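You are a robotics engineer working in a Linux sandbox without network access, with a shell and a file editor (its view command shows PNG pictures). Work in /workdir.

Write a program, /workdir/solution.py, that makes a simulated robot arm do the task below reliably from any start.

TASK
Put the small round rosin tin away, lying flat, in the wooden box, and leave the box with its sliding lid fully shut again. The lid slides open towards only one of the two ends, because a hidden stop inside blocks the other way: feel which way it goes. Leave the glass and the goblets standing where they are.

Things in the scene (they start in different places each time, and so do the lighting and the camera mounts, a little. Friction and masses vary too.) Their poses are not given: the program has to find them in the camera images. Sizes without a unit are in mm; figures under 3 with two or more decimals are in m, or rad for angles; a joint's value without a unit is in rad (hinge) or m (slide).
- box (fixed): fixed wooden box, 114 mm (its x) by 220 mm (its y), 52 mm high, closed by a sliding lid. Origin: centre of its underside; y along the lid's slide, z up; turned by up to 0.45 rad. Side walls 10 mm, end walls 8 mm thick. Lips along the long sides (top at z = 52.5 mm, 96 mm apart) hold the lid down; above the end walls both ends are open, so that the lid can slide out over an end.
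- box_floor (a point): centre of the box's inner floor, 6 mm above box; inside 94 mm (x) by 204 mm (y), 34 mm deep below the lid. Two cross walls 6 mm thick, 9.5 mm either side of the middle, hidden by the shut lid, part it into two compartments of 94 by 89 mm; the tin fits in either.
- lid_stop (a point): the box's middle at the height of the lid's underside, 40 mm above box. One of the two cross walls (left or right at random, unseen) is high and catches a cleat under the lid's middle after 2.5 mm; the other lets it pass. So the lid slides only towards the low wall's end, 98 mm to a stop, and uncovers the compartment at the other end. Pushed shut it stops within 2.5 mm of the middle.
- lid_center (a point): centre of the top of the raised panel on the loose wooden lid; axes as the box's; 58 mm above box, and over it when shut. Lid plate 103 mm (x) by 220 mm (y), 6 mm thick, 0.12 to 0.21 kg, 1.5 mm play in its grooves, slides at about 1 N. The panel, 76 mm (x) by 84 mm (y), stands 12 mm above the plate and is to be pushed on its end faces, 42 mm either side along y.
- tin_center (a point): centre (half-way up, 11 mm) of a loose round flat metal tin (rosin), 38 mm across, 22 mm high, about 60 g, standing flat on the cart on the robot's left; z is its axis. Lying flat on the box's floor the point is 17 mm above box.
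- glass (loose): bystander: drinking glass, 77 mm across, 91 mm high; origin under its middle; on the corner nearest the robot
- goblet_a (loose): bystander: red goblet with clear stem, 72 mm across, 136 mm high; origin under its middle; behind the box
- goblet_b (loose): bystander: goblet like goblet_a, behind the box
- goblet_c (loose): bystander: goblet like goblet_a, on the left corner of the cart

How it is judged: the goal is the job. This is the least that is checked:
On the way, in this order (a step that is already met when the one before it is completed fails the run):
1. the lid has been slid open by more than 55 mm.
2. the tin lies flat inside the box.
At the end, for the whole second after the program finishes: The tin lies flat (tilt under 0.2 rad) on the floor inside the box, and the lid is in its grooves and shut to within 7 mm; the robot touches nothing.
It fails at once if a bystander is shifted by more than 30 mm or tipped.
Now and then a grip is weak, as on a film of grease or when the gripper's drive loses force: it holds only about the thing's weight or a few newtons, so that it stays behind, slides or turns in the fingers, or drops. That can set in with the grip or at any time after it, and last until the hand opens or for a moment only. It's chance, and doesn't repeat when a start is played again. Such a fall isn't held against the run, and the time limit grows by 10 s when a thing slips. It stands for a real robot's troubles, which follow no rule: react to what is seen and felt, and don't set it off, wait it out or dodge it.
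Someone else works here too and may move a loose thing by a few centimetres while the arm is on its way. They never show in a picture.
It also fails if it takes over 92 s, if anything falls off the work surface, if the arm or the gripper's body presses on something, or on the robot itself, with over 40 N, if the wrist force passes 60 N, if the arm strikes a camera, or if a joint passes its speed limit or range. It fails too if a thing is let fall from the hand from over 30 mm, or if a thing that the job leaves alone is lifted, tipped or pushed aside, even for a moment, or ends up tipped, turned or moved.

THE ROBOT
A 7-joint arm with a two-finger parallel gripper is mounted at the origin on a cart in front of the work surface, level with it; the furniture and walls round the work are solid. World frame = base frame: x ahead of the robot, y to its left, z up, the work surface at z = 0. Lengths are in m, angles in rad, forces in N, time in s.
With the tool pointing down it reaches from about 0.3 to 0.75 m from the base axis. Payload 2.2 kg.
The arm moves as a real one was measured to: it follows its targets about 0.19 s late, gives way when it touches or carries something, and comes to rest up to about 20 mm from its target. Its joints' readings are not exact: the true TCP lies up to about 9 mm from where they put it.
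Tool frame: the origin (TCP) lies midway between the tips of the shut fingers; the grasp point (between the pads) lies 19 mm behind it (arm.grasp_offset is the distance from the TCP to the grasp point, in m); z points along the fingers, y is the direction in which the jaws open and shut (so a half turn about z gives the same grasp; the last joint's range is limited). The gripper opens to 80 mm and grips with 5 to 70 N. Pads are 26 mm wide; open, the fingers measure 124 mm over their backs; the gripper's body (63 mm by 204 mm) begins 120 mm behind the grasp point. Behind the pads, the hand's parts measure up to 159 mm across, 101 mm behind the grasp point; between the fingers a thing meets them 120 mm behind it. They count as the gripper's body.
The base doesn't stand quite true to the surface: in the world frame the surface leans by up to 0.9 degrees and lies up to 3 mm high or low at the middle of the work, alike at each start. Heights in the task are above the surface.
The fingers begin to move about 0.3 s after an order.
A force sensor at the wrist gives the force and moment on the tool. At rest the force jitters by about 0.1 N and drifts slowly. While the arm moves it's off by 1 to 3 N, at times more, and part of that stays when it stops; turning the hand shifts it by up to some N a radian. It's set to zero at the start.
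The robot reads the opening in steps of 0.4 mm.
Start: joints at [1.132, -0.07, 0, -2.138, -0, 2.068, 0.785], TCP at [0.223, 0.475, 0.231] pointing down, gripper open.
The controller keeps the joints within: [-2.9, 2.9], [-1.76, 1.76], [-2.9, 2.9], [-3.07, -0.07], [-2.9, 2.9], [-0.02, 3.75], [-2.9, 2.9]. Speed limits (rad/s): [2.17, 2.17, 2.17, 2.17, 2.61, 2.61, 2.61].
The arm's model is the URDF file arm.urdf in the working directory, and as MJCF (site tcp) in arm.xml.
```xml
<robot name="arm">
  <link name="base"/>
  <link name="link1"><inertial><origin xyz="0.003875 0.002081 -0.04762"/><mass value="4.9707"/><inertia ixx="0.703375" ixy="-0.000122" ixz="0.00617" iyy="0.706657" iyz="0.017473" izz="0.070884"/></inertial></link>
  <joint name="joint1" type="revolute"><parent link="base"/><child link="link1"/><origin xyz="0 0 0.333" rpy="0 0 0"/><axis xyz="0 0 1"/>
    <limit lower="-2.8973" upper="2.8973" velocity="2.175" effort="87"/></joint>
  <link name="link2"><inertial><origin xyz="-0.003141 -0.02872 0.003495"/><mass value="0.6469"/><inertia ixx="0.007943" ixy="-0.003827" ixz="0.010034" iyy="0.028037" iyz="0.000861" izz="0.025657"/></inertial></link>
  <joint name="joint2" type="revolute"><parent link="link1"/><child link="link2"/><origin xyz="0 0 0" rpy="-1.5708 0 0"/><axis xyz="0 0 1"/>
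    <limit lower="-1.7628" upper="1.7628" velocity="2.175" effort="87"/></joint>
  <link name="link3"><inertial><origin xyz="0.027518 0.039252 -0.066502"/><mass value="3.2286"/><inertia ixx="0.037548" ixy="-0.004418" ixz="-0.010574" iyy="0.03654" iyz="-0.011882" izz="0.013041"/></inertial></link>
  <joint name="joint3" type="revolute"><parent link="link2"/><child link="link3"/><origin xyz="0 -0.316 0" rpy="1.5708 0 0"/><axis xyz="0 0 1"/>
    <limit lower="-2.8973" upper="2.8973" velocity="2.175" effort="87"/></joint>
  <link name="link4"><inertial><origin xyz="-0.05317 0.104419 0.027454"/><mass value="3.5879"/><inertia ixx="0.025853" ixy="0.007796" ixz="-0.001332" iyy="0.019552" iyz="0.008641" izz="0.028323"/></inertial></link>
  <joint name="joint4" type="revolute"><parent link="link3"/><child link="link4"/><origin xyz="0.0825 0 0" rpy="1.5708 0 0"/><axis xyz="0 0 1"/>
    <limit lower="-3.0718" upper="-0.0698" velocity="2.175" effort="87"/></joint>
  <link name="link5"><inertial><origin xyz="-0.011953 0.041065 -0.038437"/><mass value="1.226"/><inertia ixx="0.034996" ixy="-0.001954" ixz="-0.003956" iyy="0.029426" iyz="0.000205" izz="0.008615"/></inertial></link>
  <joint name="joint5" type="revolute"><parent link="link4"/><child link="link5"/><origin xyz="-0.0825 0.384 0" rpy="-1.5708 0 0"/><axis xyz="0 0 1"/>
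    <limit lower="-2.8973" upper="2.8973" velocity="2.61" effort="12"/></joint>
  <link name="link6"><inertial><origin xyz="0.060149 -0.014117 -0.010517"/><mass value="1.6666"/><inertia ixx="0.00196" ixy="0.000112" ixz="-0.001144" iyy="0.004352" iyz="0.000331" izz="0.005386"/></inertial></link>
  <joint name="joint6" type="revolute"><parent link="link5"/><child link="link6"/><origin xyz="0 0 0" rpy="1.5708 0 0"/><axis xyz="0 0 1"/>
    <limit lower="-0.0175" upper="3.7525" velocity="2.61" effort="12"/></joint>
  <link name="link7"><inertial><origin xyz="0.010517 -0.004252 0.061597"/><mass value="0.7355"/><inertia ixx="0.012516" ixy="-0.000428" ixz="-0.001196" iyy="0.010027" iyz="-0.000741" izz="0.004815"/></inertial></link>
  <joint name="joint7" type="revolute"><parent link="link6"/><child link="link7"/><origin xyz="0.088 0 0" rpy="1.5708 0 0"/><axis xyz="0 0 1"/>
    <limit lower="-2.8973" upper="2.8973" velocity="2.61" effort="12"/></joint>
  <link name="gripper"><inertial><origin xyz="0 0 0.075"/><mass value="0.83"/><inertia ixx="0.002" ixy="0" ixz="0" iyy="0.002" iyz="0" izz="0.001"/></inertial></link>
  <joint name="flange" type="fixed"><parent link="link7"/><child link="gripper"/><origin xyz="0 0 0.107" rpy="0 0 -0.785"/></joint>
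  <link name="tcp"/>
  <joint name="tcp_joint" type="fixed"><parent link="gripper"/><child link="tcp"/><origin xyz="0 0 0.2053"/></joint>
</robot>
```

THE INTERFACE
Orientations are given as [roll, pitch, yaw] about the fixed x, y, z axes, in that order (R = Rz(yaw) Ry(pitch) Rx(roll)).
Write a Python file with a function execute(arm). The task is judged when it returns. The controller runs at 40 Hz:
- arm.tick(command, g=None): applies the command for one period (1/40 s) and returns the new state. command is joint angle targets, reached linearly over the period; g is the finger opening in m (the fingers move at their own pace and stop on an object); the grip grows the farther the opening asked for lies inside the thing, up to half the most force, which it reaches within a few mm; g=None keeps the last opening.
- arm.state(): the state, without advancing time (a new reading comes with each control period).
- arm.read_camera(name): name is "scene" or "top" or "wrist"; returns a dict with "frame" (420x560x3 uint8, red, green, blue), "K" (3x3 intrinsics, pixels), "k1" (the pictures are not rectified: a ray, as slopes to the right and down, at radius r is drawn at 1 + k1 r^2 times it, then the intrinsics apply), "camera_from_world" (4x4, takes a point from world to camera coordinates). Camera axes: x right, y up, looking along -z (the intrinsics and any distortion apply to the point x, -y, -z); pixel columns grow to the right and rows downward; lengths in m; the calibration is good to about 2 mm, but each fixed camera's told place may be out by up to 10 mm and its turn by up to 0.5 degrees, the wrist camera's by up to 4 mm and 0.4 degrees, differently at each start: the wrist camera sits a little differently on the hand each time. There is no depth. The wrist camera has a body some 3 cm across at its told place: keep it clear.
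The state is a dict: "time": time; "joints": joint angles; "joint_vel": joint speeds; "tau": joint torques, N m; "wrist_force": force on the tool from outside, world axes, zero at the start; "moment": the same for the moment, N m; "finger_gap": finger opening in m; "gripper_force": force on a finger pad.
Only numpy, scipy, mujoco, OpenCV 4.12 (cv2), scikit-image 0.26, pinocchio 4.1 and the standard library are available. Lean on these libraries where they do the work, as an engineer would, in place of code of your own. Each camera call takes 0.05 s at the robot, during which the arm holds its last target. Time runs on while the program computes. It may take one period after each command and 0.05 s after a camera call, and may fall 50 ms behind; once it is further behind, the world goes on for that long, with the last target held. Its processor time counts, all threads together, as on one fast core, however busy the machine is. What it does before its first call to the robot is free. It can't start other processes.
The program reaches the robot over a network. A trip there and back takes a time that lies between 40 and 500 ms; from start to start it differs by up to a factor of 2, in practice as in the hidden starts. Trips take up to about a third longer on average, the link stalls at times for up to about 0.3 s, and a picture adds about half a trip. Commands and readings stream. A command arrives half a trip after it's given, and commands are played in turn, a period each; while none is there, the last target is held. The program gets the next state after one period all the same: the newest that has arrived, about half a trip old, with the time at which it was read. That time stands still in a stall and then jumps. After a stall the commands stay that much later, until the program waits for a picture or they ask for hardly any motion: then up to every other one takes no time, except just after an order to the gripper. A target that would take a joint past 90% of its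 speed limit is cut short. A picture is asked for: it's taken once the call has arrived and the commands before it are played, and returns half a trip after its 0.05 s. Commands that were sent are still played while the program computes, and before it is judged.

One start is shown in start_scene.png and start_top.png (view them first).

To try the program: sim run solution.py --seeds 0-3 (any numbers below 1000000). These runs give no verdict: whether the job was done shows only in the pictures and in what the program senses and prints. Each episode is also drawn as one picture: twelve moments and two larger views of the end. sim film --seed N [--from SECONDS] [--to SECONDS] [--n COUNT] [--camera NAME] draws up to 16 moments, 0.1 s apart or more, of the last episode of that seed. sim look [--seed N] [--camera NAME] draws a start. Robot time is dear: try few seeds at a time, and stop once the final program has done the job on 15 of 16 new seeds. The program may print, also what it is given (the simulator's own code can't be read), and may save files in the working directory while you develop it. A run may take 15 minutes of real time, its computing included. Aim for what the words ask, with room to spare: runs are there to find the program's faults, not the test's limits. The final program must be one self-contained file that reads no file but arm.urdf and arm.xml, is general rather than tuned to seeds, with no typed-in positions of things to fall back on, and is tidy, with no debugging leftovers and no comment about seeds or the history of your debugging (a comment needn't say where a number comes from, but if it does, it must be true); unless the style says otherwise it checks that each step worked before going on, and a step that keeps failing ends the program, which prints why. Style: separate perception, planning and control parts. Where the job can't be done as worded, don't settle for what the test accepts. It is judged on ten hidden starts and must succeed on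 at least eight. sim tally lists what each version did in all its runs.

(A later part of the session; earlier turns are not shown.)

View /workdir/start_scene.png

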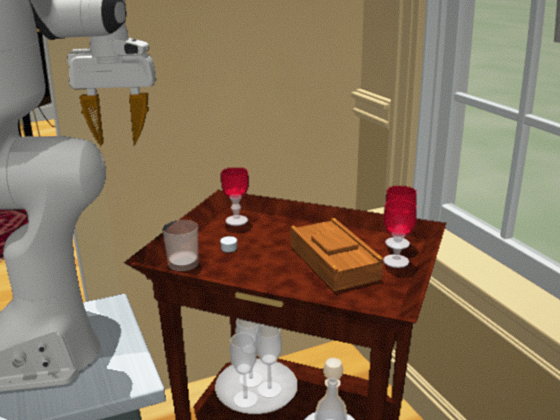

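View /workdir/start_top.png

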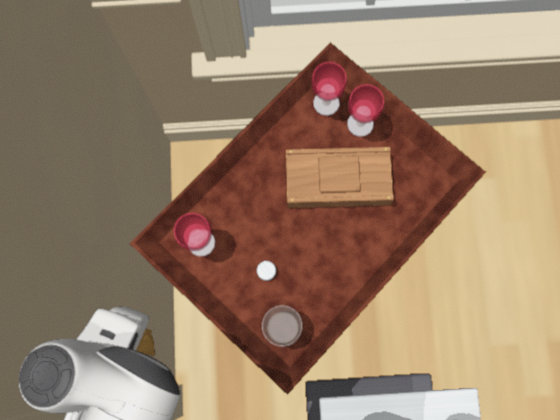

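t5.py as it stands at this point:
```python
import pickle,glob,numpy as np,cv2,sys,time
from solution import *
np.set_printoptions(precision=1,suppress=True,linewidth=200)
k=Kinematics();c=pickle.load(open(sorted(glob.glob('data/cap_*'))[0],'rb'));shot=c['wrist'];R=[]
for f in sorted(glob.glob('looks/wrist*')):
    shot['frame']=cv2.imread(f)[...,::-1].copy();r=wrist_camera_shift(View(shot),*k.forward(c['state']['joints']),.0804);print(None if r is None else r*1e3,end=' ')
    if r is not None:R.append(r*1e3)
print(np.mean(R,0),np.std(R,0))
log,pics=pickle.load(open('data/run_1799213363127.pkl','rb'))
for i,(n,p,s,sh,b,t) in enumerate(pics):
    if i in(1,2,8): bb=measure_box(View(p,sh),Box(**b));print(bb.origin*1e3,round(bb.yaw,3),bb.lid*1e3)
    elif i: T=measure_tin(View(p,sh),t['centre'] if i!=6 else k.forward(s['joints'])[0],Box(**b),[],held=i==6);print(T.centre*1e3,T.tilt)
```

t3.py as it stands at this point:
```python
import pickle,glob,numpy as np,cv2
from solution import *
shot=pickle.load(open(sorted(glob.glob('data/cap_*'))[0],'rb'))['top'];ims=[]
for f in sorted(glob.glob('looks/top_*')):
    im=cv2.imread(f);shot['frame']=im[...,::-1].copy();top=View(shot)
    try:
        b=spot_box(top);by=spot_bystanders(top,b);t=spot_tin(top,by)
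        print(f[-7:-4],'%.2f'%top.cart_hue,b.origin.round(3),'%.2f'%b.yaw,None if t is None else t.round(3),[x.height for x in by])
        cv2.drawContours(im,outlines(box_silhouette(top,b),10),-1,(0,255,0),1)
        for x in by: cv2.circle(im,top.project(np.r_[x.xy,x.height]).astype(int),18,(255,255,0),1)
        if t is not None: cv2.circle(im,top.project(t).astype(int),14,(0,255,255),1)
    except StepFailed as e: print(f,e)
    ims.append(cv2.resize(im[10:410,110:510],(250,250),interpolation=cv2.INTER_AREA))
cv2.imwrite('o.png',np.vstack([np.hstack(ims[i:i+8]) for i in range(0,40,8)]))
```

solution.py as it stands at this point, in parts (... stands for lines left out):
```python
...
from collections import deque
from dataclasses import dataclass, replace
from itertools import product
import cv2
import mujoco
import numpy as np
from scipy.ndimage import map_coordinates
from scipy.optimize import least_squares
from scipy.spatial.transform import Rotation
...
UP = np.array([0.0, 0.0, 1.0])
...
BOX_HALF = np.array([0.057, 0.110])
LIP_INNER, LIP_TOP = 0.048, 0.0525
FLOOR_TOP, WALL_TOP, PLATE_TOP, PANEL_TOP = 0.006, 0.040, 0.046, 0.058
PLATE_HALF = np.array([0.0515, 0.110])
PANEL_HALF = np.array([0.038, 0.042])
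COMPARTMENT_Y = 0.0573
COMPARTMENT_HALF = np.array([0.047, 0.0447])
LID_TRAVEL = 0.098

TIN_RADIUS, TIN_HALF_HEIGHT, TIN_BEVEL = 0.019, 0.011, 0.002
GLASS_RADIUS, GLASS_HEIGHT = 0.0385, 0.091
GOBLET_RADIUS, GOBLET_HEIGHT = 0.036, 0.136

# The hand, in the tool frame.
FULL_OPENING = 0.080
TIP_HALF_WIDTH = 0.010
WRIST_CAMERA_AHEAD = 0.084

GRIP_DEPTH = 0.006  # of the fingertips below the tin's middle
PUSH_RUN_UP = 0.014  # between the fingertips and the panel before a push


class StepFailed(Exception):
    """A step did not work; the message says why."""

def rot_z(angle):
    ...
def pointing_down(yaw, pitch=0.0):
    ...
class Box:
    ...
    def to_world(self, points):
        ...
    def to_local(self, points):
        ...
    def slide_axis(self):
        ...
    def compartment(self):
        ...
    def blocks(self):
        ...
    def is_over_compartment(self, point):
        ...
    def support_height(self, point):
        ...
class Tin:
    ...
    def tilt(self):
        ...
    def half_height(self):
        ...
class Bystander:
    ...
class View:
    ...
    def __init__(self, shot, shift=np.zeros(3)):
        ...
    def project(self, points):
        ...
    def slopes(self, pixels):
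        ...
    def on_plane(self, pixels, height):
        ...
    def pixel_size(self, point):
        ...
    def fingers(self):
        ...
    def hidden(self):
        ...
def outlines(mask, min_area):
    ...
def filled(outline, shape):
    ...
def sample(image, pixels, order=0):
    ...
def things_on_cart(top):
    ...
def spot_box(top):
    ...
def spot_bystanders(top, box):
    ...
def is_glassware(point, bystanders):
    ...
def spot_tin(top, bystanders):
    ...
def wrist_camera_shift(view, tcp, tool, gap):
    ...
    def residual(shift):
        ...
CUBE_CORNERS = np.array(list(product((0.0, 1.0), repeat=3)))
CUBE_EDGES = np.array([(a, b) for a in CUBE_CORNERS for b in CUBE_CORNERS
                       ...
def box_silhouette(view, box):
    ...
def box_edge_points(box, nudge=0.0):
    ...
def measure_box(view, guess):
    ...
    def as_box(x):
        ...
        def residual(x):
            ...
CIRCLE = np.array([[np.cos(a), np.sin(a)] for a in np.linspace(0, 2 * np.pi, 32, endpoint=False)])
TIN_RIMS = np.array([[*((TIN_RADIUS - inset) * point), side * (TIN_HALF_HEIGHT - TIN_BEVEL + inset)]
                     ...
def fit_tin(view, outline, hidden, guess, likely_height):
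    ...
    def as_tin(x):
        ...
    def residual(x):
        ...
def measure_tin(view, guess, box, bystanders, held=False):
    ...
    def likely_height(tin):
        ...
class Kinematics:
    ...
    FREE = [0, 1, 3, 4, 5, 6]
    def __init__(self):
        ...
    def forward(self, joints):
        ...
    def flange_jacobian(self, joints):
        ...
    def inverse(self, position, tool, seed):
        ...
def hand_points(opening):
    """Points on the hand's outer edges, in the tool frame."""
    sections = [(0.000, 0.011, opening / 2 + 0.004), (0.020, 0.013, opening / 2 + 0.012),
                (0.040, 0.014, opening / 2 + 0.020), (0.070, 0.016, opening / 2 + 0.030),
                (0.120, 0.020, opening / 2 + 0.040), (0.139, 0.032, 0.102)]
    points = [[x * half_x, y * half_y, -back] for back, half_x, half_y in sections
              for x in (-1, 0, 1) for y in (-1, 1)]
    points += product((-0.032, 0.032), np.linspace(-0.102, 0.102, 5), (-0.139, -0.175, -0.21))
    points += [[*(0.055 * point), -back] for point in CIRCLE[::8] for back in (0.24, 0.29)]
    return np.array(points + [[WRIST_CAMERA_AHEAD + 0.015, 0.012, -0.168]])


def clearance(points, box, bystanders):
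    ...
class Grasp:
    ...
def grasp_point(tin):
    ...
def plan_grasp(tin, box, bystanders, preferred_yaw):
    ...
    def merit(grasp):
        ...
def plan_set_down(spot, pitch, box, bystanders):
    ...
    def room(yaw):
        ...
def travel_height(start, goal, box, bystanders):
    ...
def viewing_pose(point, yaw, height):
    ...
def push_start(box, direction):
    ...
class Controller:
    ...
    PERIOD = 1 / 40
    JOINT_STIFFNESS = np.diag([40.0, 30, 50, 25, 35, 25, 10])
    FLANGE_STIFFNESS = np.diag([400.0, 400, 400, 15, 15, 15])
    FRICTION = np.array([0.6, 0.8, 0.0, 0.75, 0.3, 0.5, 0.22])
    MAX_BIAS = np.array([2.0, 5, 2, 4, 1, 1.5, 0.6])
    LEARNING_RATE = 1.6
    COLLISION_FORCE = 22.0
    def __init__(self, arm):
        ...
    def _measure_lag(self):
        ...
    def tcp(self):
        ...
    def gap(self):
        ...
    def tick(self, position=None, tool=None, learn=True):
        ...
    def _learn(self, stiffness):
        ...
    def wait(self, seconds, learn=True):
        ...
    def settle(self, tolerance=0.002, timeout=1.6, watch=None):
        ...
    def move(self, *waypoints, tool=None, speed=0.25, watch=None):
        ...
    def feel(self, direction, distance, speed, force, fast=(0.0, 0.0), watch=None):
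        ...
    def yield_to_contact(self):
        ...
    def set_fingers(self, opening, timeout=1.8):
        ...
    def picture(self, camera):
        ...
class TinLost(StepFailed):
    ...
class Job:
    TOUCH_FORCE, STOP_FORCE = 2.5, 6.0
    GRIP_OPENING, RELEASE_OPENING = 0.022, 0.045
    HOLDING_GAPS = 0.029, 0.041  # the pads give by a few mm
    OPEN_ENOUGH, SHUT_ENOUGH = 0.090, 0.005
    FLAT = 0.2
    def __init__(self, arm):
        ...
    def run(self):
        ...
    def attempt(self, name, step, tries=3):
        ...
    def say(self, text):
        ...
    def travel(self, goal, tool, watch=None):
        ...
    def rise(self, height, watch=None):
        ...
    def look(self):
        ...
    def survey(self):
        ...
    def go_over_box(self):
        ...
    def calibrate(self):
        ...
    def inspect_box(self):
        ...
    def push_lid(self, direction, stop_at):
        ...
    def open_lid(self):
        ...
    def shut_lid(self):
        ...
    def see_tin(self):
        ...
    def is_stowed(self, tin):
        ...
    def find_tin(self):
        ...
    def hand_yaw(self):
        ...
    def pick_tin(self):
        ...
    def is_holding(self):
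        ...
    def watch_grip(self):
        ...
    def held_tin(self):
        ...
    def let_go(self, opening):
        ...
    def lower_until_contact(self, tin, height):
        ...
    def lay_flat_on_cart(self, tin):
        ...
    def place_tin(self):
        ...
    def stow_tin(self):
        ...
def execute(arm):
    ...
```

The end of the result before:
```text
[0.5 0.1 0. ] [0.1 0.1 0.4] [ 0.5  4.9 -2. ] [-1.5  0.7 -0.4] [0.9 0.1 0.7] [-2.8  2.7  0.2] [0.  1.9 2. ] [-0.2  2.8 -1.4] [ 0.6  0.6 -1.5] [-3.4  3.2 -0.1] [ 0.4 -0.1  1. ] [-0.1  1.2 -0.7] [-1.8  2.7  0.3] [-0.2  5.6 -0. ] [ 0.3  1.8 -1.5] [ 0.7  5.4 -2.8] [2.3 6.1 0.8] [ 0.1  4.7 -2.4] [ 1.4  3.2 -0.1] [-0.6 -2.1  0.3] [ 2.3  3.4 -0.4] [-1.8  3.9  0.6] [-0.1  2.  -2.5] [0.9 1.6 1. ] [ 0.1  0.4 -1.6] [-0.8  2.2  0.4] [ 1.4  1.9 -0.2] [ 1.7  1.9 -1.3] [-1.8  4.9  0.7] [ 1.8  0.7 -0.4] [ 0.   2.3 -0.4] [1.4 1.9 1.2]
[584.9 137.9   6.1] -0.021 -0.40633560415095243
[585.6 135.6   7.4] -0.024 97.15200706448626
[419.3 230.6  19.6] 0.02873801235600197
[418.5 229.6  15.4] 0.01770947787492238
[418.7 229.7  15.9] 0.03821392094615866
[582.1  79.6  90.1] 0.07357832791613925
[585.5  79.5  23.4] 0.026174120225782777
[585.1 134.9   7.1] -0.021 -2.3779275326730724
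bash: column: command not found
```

```bash
cd /workdir; sed -i 's/^TIP_HALF_WIDTH = 0.010/TIP_HALF_WIDTH = 0.0125/; s/sections = \[(0.000, 0.011,/sections = [(0.000, 0.013,/' solution.py; python3 t5.py | head -1 | tail -c 60; python3 t3.py | awk '{print $1,$2,$(NF-3),$(NF-2),$(NF-1),$NF}' | paste - - - ; cat solution.py wrap.txt > dev.py; sim run dev.py --seeds 2-5
```

```text
  2.5  0.2] [ 1.8 -1.6 -0.9] [ 0.  -0.1 -0.9] [1.4 1.9 1.1]
100 13.07 [0.136, 0.136, 0.091, 0.136]	101 11.50 [0.136, 0.136, 0.091, 0.136]	102 12.58 [0.136, 0.136, 0.136, 0.091]
103 12.12 [0.136, 0.136, 0.136, 0.091]	104 11.93 [0.091, 0.136, 0.136, 0.136]	105 12.01 [0.136, 0.136, 0.091, 0.136]
106 11.70 [0.091, 0.136, 0.136, 0.136]	107 11.70 [0.136, 0.136, 0.136, 0.091]	108 12.25 [0.136, 0.136, 0.136, 0.091]
109 11.77 [0.136, 0.091, 0.136, 0.136]	110 12.31 [0.136, 0.136, 0.136, 0.091]	111 11.67 [0.136, 0.136, 0.091, 0.136]
112 11.53 [0.091, 0.136, 0.136, 0.136]	113 12.44 [0.136, 0.136, 0.091, 0.136]	114 11.75 [0.136, 0.136, 0.136, 0.091]
115 11.84 [0.136, 0.136, 0.136, 0.091]	116 13.12 [0.136, 0.136, 0.136, 0.091]	117 11.94 [0.091, 0.136, 0.136, 0.136]
118 11.52 [0.091, 0.136, 0.136, 0.136]	119 11.84 [0.136, 0.136, 0.136, 0.091]	120 11.92 [0.136, 0.136, 0.091, 0.136]
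121 12.91 [0.091, 0.136, 0.136, 0.136]	122 13.11 [0.136, 0.136, 0.136, 0.091]	123 12.08 [0.091, 0.136, 0.136, 0.136]
124 11.73 [0.136, 0.136, 0.136, 0.091]	125 13.18 [0.136, 0.136, 0.136, 0.091]	126 11.86 [0.136, 0.136, 0.136, 0.091]
127 12.80 [0.091, 0.136, 0.136, 0.136]	128 12.01 [0.091, 0.136, 0.136, 0.136]	129 11.45 [0.136, 0.136, 0.136, 0.091]
130 11.99 [0.136, 0.136, 0.091, 0.136]	131 11.60 [0.136, 0.136, 0.136, 0.091]	132 11.47 [0.136, 0.136, 0.136, 0.091]
133 11.92 0.011] [0.136, 0.091, 0.136]	134 11.89 [0.136, 0.091, 0.136, 0.136]	135 12.21 [0.136, 0.136, 0.136, 0.091]
136 12.24 [0.136, 0.136, 0.136, 0.091]	137 12.08 [0.136, 0.136, 0.136, 0.091]	138 12.93 [0.136, 0.091, 0.136, 0.136]
139 11.93 [0.136, 0.136, 0.091, 0.136]		
seed 2: ran (50.27 s, 0.05 s of it while the program computed)
  peaks (forces smoothed over 0.04 s; joint_speed as a share of its limit): {'wrist_N': 8.07, 'joint_speed': 0.66}; upsets: ['tin was moved 19 mm at 1.5 s']
  printed:
    [  2.7 s]    . box [574.5  88.5   7.1] -0.411 -0.1 shift [-0.8 -2.9 -1.4]
    [  6.5 s]    . feel True [-0.  68.8 44.7]
    [  8.7 s]    . feel True [ 0.4 52.2 49.8]
    [  8.7 s] pushed the lid to -2 mm, stop felt
    [ 12.7 s]    . feel True [ -0.4 -68.7  45.6]
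    [ 17.2 s]    . feel True [-0.  44.5 50.2]
    [ 17.2 s] pushed the lid to +98 mm, stop felt
    [ 20.3 s]    . box [575.1  89.2   8. ] -0.419 96.6 shift [-0.8 -2.9 -1.4]
    [ 20.3 s] the lid is open: seen at +96.6 mm
    [ 22.1 s]    . tin (array([452.1, 233.9,  18.6]), array([-171.3,   82.3,   10.6]), 0.03, 'rel', array([ 59.1,  17.3, 107.4]))
    [ 24.7 s]    . tin (array([452.1, 233.8,  16.2]), array([-171.2,   82.1,    8.2]), 0.08, 'rel', array([ 0. , -2.2, 28.6]))
    [ 26.5 s]    . feel False [-171.2   82.2    6.2]
    [ 27.1 s]    . tin (array([451.4, 234. ,  15.6]), array([-171.8,   82.1,    7.6]), 0.02, 'rel', array([-1.2, -0.3, -2.3]))
    [ 31.4 s]    . tin (array([551.1,  39.2,  94.1]), array([ -1.6, -55.4,  86.1]), 0.15, 'rel', array([-1.2, -0.6, -3.5]))
    [ 33.9 s]    . feel True [  0.9 -56.3  13.7]
    [ 36.7 s]    . tin (array([552.5,  38.1,  23.2]), array([  0.1, -55.9,  15.2]), 0.03, 'rel', array([ 53.9,  -2.6, 107.1]))
    [ 36.7 s] the tin lies in the box, tilted by 0.03 rad
    [ 40.9 s]    . feel True [-1.000e-01  1.654e+02  4.280e+01]
    [ 45.5 s]    . feel True [-0.1 51.4 49. ]
    [ 45.5 s] pushed the lid to -3 mm, stop felt
    [ 48.6 s]    . box [574.4  88.2   7.3] -0.408 -2.3 shift [-0.8 -2.9 -1.4]
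    [ 48.6 s] the lid is shut: seen at -2.3 mm
    [ 48.6 s] done: the tin lies in the box and the lid is shut
    data/run_1799213865662.pkl
seed 3: ran (49.98 s, 0.16 s of it while the program computed)
  peaks (forces smoothed over 0.04 s; joint_speed as a share of its limit): {'wrist_N': 8.06, 'joint_speed': 0.66}; upsets: ['tin was moved 25 mm at 1.1 s']
  printed:
    [  2.7 s]    . box [566.2  84.9   8. ] -0.188 0.5 shift [-0.1 -1.  -0.5]
    [  6.7 s]    . feel True [-0.  69.7 43.5]
    [  8.9 s]    . feel True [-0.1 51.8 48.5]
    [  8.9 s] pushed the lid to -3 mm, stop felt
    [ 12.9 s]    . feel True [ -0.6 -68.4  44.9]
    [ 17.5 s]    . feel True [ 0.1 44.2 50. ]
    [ 17.5 s] pushed the lid to +98 mm, stop felt
    [ 20.6 s]    . box [566.9  85.4   8.4] -0.194 97.4 shift [-0.1 -1.  -0.5]
    [ 20.6 s] the lid is open: seen at +97.4 mm
    [ 22.5 s]    . tin (array([421.4, 286.9,  18.5]), array([-181.6,  169.6,   10. ]), 0.04, 'rel', array([ 60.1, -28. , 107.5]))
    [ 25.1 s]    . tin (array([421.1, 286.8,  15.7]), array([-182. ,  169.5,    7.3]), 0.02, 'rel', array([ 0.3, -1.1, 28.8]))
    [ 26.9 s]    . feel False [-182.1  169.6    5. ]
    [ 27.5 s]    . tin (array([421. , 286.9,  16.1]), array([-182. ,  169.6,    7.7]), 0.04, 'rel', array([-0.6,  0.1, -3.3]))
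    [ 31.1 s]    . tin (array([556.2,  29.7,  95.2]), array([  0.3, -56.8,  86.7]), 0.1, 'rel', array([-0.3,  0.2, -4.4]))
    [ 33.6 s]    . feel True [  0.9 -56.6  13.8]
    [ 36.5 s]    . tin (array([557.2,  30.7,  24.2]), array([  1. , -55.6,  15.8]), 0.02, 'rel', array([ 54.6,  -3.3, 105.7]))
    [ 36.5 s] the tin lies in the box, tilted by 0.02 rad
    [ 40.6 s]    . feel True [  0.  165.9  41.6]
    [ 45.2 s]    . feel True [-0.1 51.2 47.3]
    [ 45.2 s] pushed the lid to -3 mm, stop felt
    [ 48.3 s]    . box [566.5  84.7   8.5] -0.185 -2.4 shift [-0.1 -1.  -0.5]
    [ 48.3 s] the lid is shut: seen at -2.4 mm
    [ 48.3 s] done: the tin lies in the box and the lid is shut
    data/run_1799213862457.pkl
seed 4: ran (49.35 s, 0.12 s of it while the program computed)
  peaks (forces smoothed over 0.04 s; joint_speed as a share of its limit): {'wrist_N': 8.29, 'joint_speed': 0.66}
  printed:
    [  2.7 s]    . box [608.5 104.6   6.2] -0.410 0.8 shift [ 0.1  1.  -2.3]
    [  6.6 s]    . feel True [ 0.6 70.3 46. ]
    [  9.2 s]    . feel True [ 0.4 51.  51.3]
    [  9.2 s] pushed the lid to -4 mm, stop felt
    [ 13.2 s]    . feel True [ -0.6 -68.5  46.7]
    [ 17.7 s]    . feel True [-0.2 43.2 51.2]
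    [ 17.7 s] pushed the lid to +98 mm, stop felt
    [ 20.8 s]    . box [609.4 104.4   6.5] -0.416 97.3 shift [ 0.1  1.  -2.3]
    [ 20.8 s] the lid is open: seen at +97.3 mm
    [ 22.7 s]    . tin (array([447.4, 228.2,  17.8]), array([-198.2,   47.8,   11.3]), 0.02, 'rel', array([ 62.9,  11.6, 110.4]))
    [ 24.7 s]    . tin (array([447.1, 227.5,  14.9]), array([-198.2,   47.1,    8.4]), 0.02, 'rel', array([ 0.2, -0.7, 28.4]))
    [ 26.5 s]    . feel False [-197.8   46.7    4.3]
    [ 26.9 s]    . tin (array([447.2, 227.9,  15.2]), array([-198.3,   47.4,    8.8]), 0.03, 'rel', array([-0.2, -0.1, -4.4]))
    [ 30.6 s]    . tin (array([586.6,  53.8,  92.4]), array([ -0.4, -55.5,  85.9]), 0.11, 'rel', array([-0.2,  0.3, -3.7]))
    [ 33.0 s]    . feel True [  0.4 -56.5  14.4]
    [ 35.9 s]    . tin (array([587.5,  53.5,  24.6]), array([  0.5, -55.4,  18.1]), 0.02, 'rel', array([ 54.9,  -2.4, 103.3]))
    [ 35.9 s] the tin lies in the box, tilted by 0.02 rad
    [ 39.9 s]    . feel True [1.000e-01 1.659e+02 4.470e+01]
    [ 44.6 s]    . feel True [-0.1 50.8 51. ]
    [ 44.6 s] pushed the lid to -4 mm, stop felt
    [ 47.7 s]    . box [608.5 104.    6.2] -0.407 -2.4 shift [ 0.1  1.  -2.3]
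    [ 47.7 s] the lid is shut: seen at -2.4 mm
    [ 47.7 s] done: the tin lies in the box and the lid is shut
    data/run_1799213863140.pkl
seed 5: ran (42.47 s, 0.05 s of it while the program computed)
  peaks (forces smoothed over 0.04 s; joint_speed as a share of its limit): {'wrist_N': 7.61, 'joint_speed': 0.79}
  printed:
    [  2.6 s]    . box [601.5 124.7   6.1] -0.325 0.6 shift [-1.   3.  -0.8]
    [  6.5 s]    . feel True [ 0.4 69.9 45.7]
    [ 10.6 s]    . feel True [ -0.8 -44.3  52. ]
    [ 10.6 s] pushed the lid to -98 mm, stop felt
    [ 13.7 s]    . box [601.2 124.2   5.8] -0.326 -99.2 shift [-1.   3.  -0.8]
    [ 13.7 s] the lid is open: seen at -99.2 mm
    [ 15.7 s]    . tin (array([425.7, 263.4,  16. ]), array([-210.8,   75.7,   10.2]), 0.02, 'rel', array([ 57.9,   1.6, 111.3]))
    [ 18.0 s]    . tin (array([424.6, 263.1,  13.3]), array([-211.8,   75. ,    7.5]), 0.01, 'rel', array([-2. , -0.7, 27.5]))
    [ 19.8 s]    . feel False [-211.8   75.     6.1]
    [ 20.4 s]    . tin (array([424.4, 263.1,  13.4]), array([-212. ,   75. ,    7.6]), 0.01, 'rel', array([-1.2,  0. , -2.7]))
    [ 24.0 s]    . tin (array([618. , 180.1,  93. ]), array([-2. , 58.3, 87.2]), 0.09, 'rel', array([-0.7, -0.1, -4.6]))
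    [ 26.5 s]    . feel True [ 0.9 57.9 13. ]
    [ 29.4 s]    . tin (array([621.6, 179.2,  23.1]), array([ 1.7, 58.6, 17.3]), 0.04, 'rel', array([ 55.3,  -4.1, 103.8]))
    [ 29.4 s] the tin lies in the box, tilted by 0.04 rad
    [ 33.1 s]    . feel True [   0.4 -167.9   46.8]
    [ 37.8 s]    . feel True [  0.3 -51.4  51.2]
    [ 37.8 s] pushed the lid to +3 mm, stop felt
    [ 40.8 s]    . box [601.8 124.6   6.5] -0.326 1.9 shift [-1.   3.  -0.8]
    [ 40.8 s] the lid is shut: seen at +1.9 mm
    [ 40.8 s] done: the tin lies in the box and the lid is shut
    data/run_1799213856800.pkl
seed 2 drawn, picture: /workdir/pics/film_13_2.png
seed 3 drawn, picture: /workdir/pics/film_13_3.png
seed 4 drawn, picture: /workdir/pics/film_13_4.png
seed 5 drawn, picture: /workdir/pics/film_13_5.png
4 run
```

```bash
cd /workdir; sed -i 's/^GRIP_DEPTH = 0.006/GRIP_DEPTH = 0.0075/' solution.py
cat > inj_edge.txt <<'E'

def INJECT(JOB):
    orig = Job.stow_tin; done=[]
    def st(s):
        if not done:
            done.append(1); r=s.robot; t=s.find_tin()
            yaw=plan_set_down(t.centre,0.62,s.box,s.bystanders)
            r.move(t.centre+.06*UP,tool=pointing_down(yaw,.62)); r.move(t.centre+.03*UP); r.settle()
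            r.move(t.centre-.003*UP+.004*pointing_down(yaw,.62)[:,2]); r.settle(); r.set_fingers(.022)
            r.move(t.centre+.07*UP)
            yaw=plan_set_down(t.centre,-0.7,s.box,s.bystanders)
            r.move(t.centre+.07*UP,tool=pointing_down(yaw,0));r.move(t.centre+.04*UP,tool=pointing_down(yaw,-.7)); r.settle()
            r.feel(-UP,.05,.025,3); s.let_go(.06); r.move(r.position+.03*UP,tool=pointing_down(yaw)); s.say('INJECTED')
        return orig(s)
    Job.stow_tin = st
    Job.shut_lid = lambda s: None
E
cat > inj_drop.txt <<'E'

def INJECT(JOB):
    ot = Controller.tick; st=dict(n=-1)
    def tk(s,*a,**k):
        j=JOB[0]
        if st['n']<0 and j.box is not None and s.opening==.022 and s.position[2]>.06 and j.box.to_local(s.position)[0]>XDROP: st['n']=0; j.say('INJECT')
        if 0<=st['n']<5:
            st['n']+=1; o=s.opening; s.opening=.039; ot(s,*a,**k); s.opening=o
        else: ot(s,*a,**k)
    Controller.tick=tk
    Job.shut_lid = lambda s: None
E
cat solution.py inj_edge.txt wrap.txt > dev_e.py; (cat solution.py inj_drop.txt wrap.txt; echo "XDROP=-0.17") > dev_d.py; sim run dev_e.py --seeds 5 | grep -v -e ' box \[' ; sim run dev_d.py --seeds 5 | grep -v -e ' box \['
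```

```text
seed 5: ran (68.99 s, 0.27 s of it while the program computed)
  peaks (forces smoothed over 0.04 s; joint_speed as a share of its limit): {'wrist_N': 7.48, 'joint_speed': 0.89}
  printed:
    [  6.5 s]    . feel True [ 0.3 69.9 45.6]
    [ 10.7 s]    . feel True [ -0.8 -44.3  51.9]
    [ 10.7 s] pushed the lid to -98 mm, stop felt
    [ 13.8 s] the lid is open: seen at -99.2 mm
    [ 15.7 s]    . tin (array([425.7, 263.3,  15.6]), array([-210.9,   75.6,    9.8]), 0.01, 'rel', array([ 57.8,   1.6, 111.7]))
    [ 27.8 s]    . feel True [-210.1   76.2   12.3]
    [ 30.1 s] INJECTED
    [ 32.5 s]    . tin (array([430. , 263. ,  21.3]), array([-206.7,   76.7,   15.5]), 1.52, 'rel', array([ 55.7,  -1.8, 109.4]))
    [ 35.6 s]    . tin (array([429.8, 262.5,  22.2]), array([-206.7,   76.2,   16.4]), 1.55, 'rel', array([-0.2, -0.5, 30.5]))
    [ 37.6 s]    . feel False [-206.3   76.1   13.7]
    [ 38.2 s]    . tin (array([429.5, 262.5,  21.9]), array([-207.1,   76.1,   16.1]), 1.56, 'rel', array([ 0.2, -1.2, -3.9]))
    [ 42.6 s]    . tin None
    [ 48.6 s]    . feel True [-216.3   73.2   10.6]
    [ 51.0 s] put the tin in: the tin was tilted by 1.6 rad, so it was laid flat first
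    [ 53.2 s]    . tin (array([425.4, 254.5,  11. ]), array([-208.4,   67.2,    5.2]), 0.04, 'rel', array([ 55.2,   5.7, 121.6]))
    [ 55.5 s]    . tin (array([424.3, 254.6,  12.5]), array([-209.4,   66.9,    6.7]), 0.03, 'rel', array([-1.2, -0.2, 22.1]))
    [ 57.2 s]    . feel False [-209.5   67.     3.5]
    [ 57.8 s]    . tin (array([424.5, 254.8,  13.5]), array([-209.3,   67.2,    7.7]), 0.02, 'rel', array([-0.8,  0.1, -5. ]))
    [ 61.6 s]    . tin (array([619. , 178.7,  95.7]), array([-0.7, 57.4, 89.9]), 0.09, 'rel', array([ 0. , -0.2, -7.1]))
    [ 64.5 s]    . feel True [ 1.3 58.7  5.3]
    [ 67.3 s]    . tin (array([620.9, 180.7,  18.6]), array([ 0.5, 59.8, 12.8]), 0.03, 'rel', array([ 54.4,  -4.8, 108.3]))
    [ 67.3 s] the tin lies in the box, tilted by 0.03 rad
    [ 67.3 s] done: the tin lies in the box and the lid is shut
    data/run_1799214027106.pkl
seed 5 drawn, picture: /workdir/pics/film_14_5.png
1 run
seed 5: ran (59.78 s, 0.1 s of it while the program computed)
  peaks (forces smoothed over 0.04 s; joint_speed as a share of its limit): {'wrist_N': 12.3, 'joint_speed': 0.67}
  printed:
    [  6.5 s]    . feel True [ 0.3 69.9 45.6]
    [ 10.7 s]    . feel True [ -0.8 -44.3  51.9]
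    [ 10.7 s] pushed the lid to -98 mm, stop felt
    [ 13.8 s] the lid is open: seen at -99.2 mm
    [ 15.7 s]    . tin (array([425.7, 263.4,  16. ]), array([-210.9,   75.7,   10.2]), 0.02, 'rel', array([ 57.9,   1.6, 111.3]))
    [ 18.1 s]    . tin (array([425.1, 263.1,  14.2]), array([-211.4,   75.3,    8.4]), 0.05, 'rel', array([-1.5, -0.6, 25.2]))
    [ 19.9 s]    . feel False [-211.5   75.3    5.9]
    [ 20.5 s]    . tin (array([424.4, 263.1,  13.4]), array([-212. ,   75. ,    7.6]), 0.01, 'rel', array([-1.5, -0. , -3.1]))
    [ 22.5 s] INJECT
    [ 23.1 s] the tin slipped out of the fingers
    [ 25.6 s]    . tin (array([ 5.400e+02,  1.953e+02, -3.000e-01]), array([-80.8,  47.7,  -6.1]), 0.8, 'rel', array([ 45.8, -29.6, 185.3]))
    [ 28.0 s]    . tin (array([541.6, 197.7,  15.7]), array([-80.1,  50.6,   9.9]), 0.06, 'rel', array([ 3.4,  2. , 17.9]))
    [ 29.7 s]    . feel True [-79.2  51.3   5.6]
    [ 29.8 s]    . tin (array([541.5, 197.9,  15.9]), array([-80.3,  50.7,  10.1]), 0.05, 'rel', array([-0.8, -1.5, -3.5]))
    [ 32.2 s] put the tin in: poor grip: 45 mm, 35 N
    [ 34.9 s]    . tin (array([546.4, 198.9,  19.9]), array([-75.9,  53.3,  14.1]), 0.05, 'rel', array([ 55.9,  -7.8, 110.1]))
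    [ 37.5 s]    . tin (array([544.9, 197.3,  15.4]), array([-76.8,  51.2,   9.6]), 0.05, 'rel', array([-1.5, -0. , 28.6]))
    [ 39.6 s]    . feel True [-76.4  51.1   5.6]
    [ 39.7 s]    . tin (array([544.8, 197.8,  16.2]), array([-77.1,  51.7,  10.4]), 0.07, 'rel', array([ 0.2, -1.2, -3.3]))
    [ 42.1 s] put the tin in: poor grip: 45 mm, 35 N
    [ 43.8 s]    . tin (array([546. , 196.6,  18.1]), array([-75.6,  50.9,  12.3]), 0.07, 'rel', array([ 50. ,   5.7, 113.9]))
    [ 45.6 s]    . tin (array([544.8, 197.1,  15.2]), array([-76.9,  51. ,   9.4]), 0.04, 'rel', array([ 0.7, -0.5, 27.5]))
    [ 47.6 s]    . feel True [-76.3  51.6   5.7]
    [ 47.7 s]    . tin (array([544.8, 197.8,  16.4]), array([-77.1,  51.7,  10.6]), 0.06, 'rel', array([-0.3, -1.2, -3.4]))
    [ 50.1 s] put the tin in: poor grip: 45 mm, 35 N
    [ 51.8 s]    . tin (array([545.8, 196.7,  17.5]), array([-75.8,  51. ,  11.7]), 0.04, 'rel', array([ 50.2,   5.6, 114.9]))
    [ 53.7 s]    . tin (array([544.8, 197. ,  15.1]), array([-76.9,  51. ,   9.3]), 0.05, 'rel', array([-0.4,  0.6, 27. ]))
    [ 55.6 s]    . feel True [-76.5  51.6   5.7]
    [ 55.7 s]    . tin (array([544.8, 197.7,  16.2]), array([-77.1,  51.6,  10.4]), 0.07, 'rel', array([-0.3, -1. , -3.4]))
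    [ 58.1 s] put the tin in: poor grip: 45 mm, 35 N
    [ 58.1 s] giving up: could not put the tin in in 4 tries: poor grip: 45 mm, 35 N
    data/run_1799214093637.pkl
seed 5 drawn, picture: /workdir/pics/film_15_5.png
1 run
```

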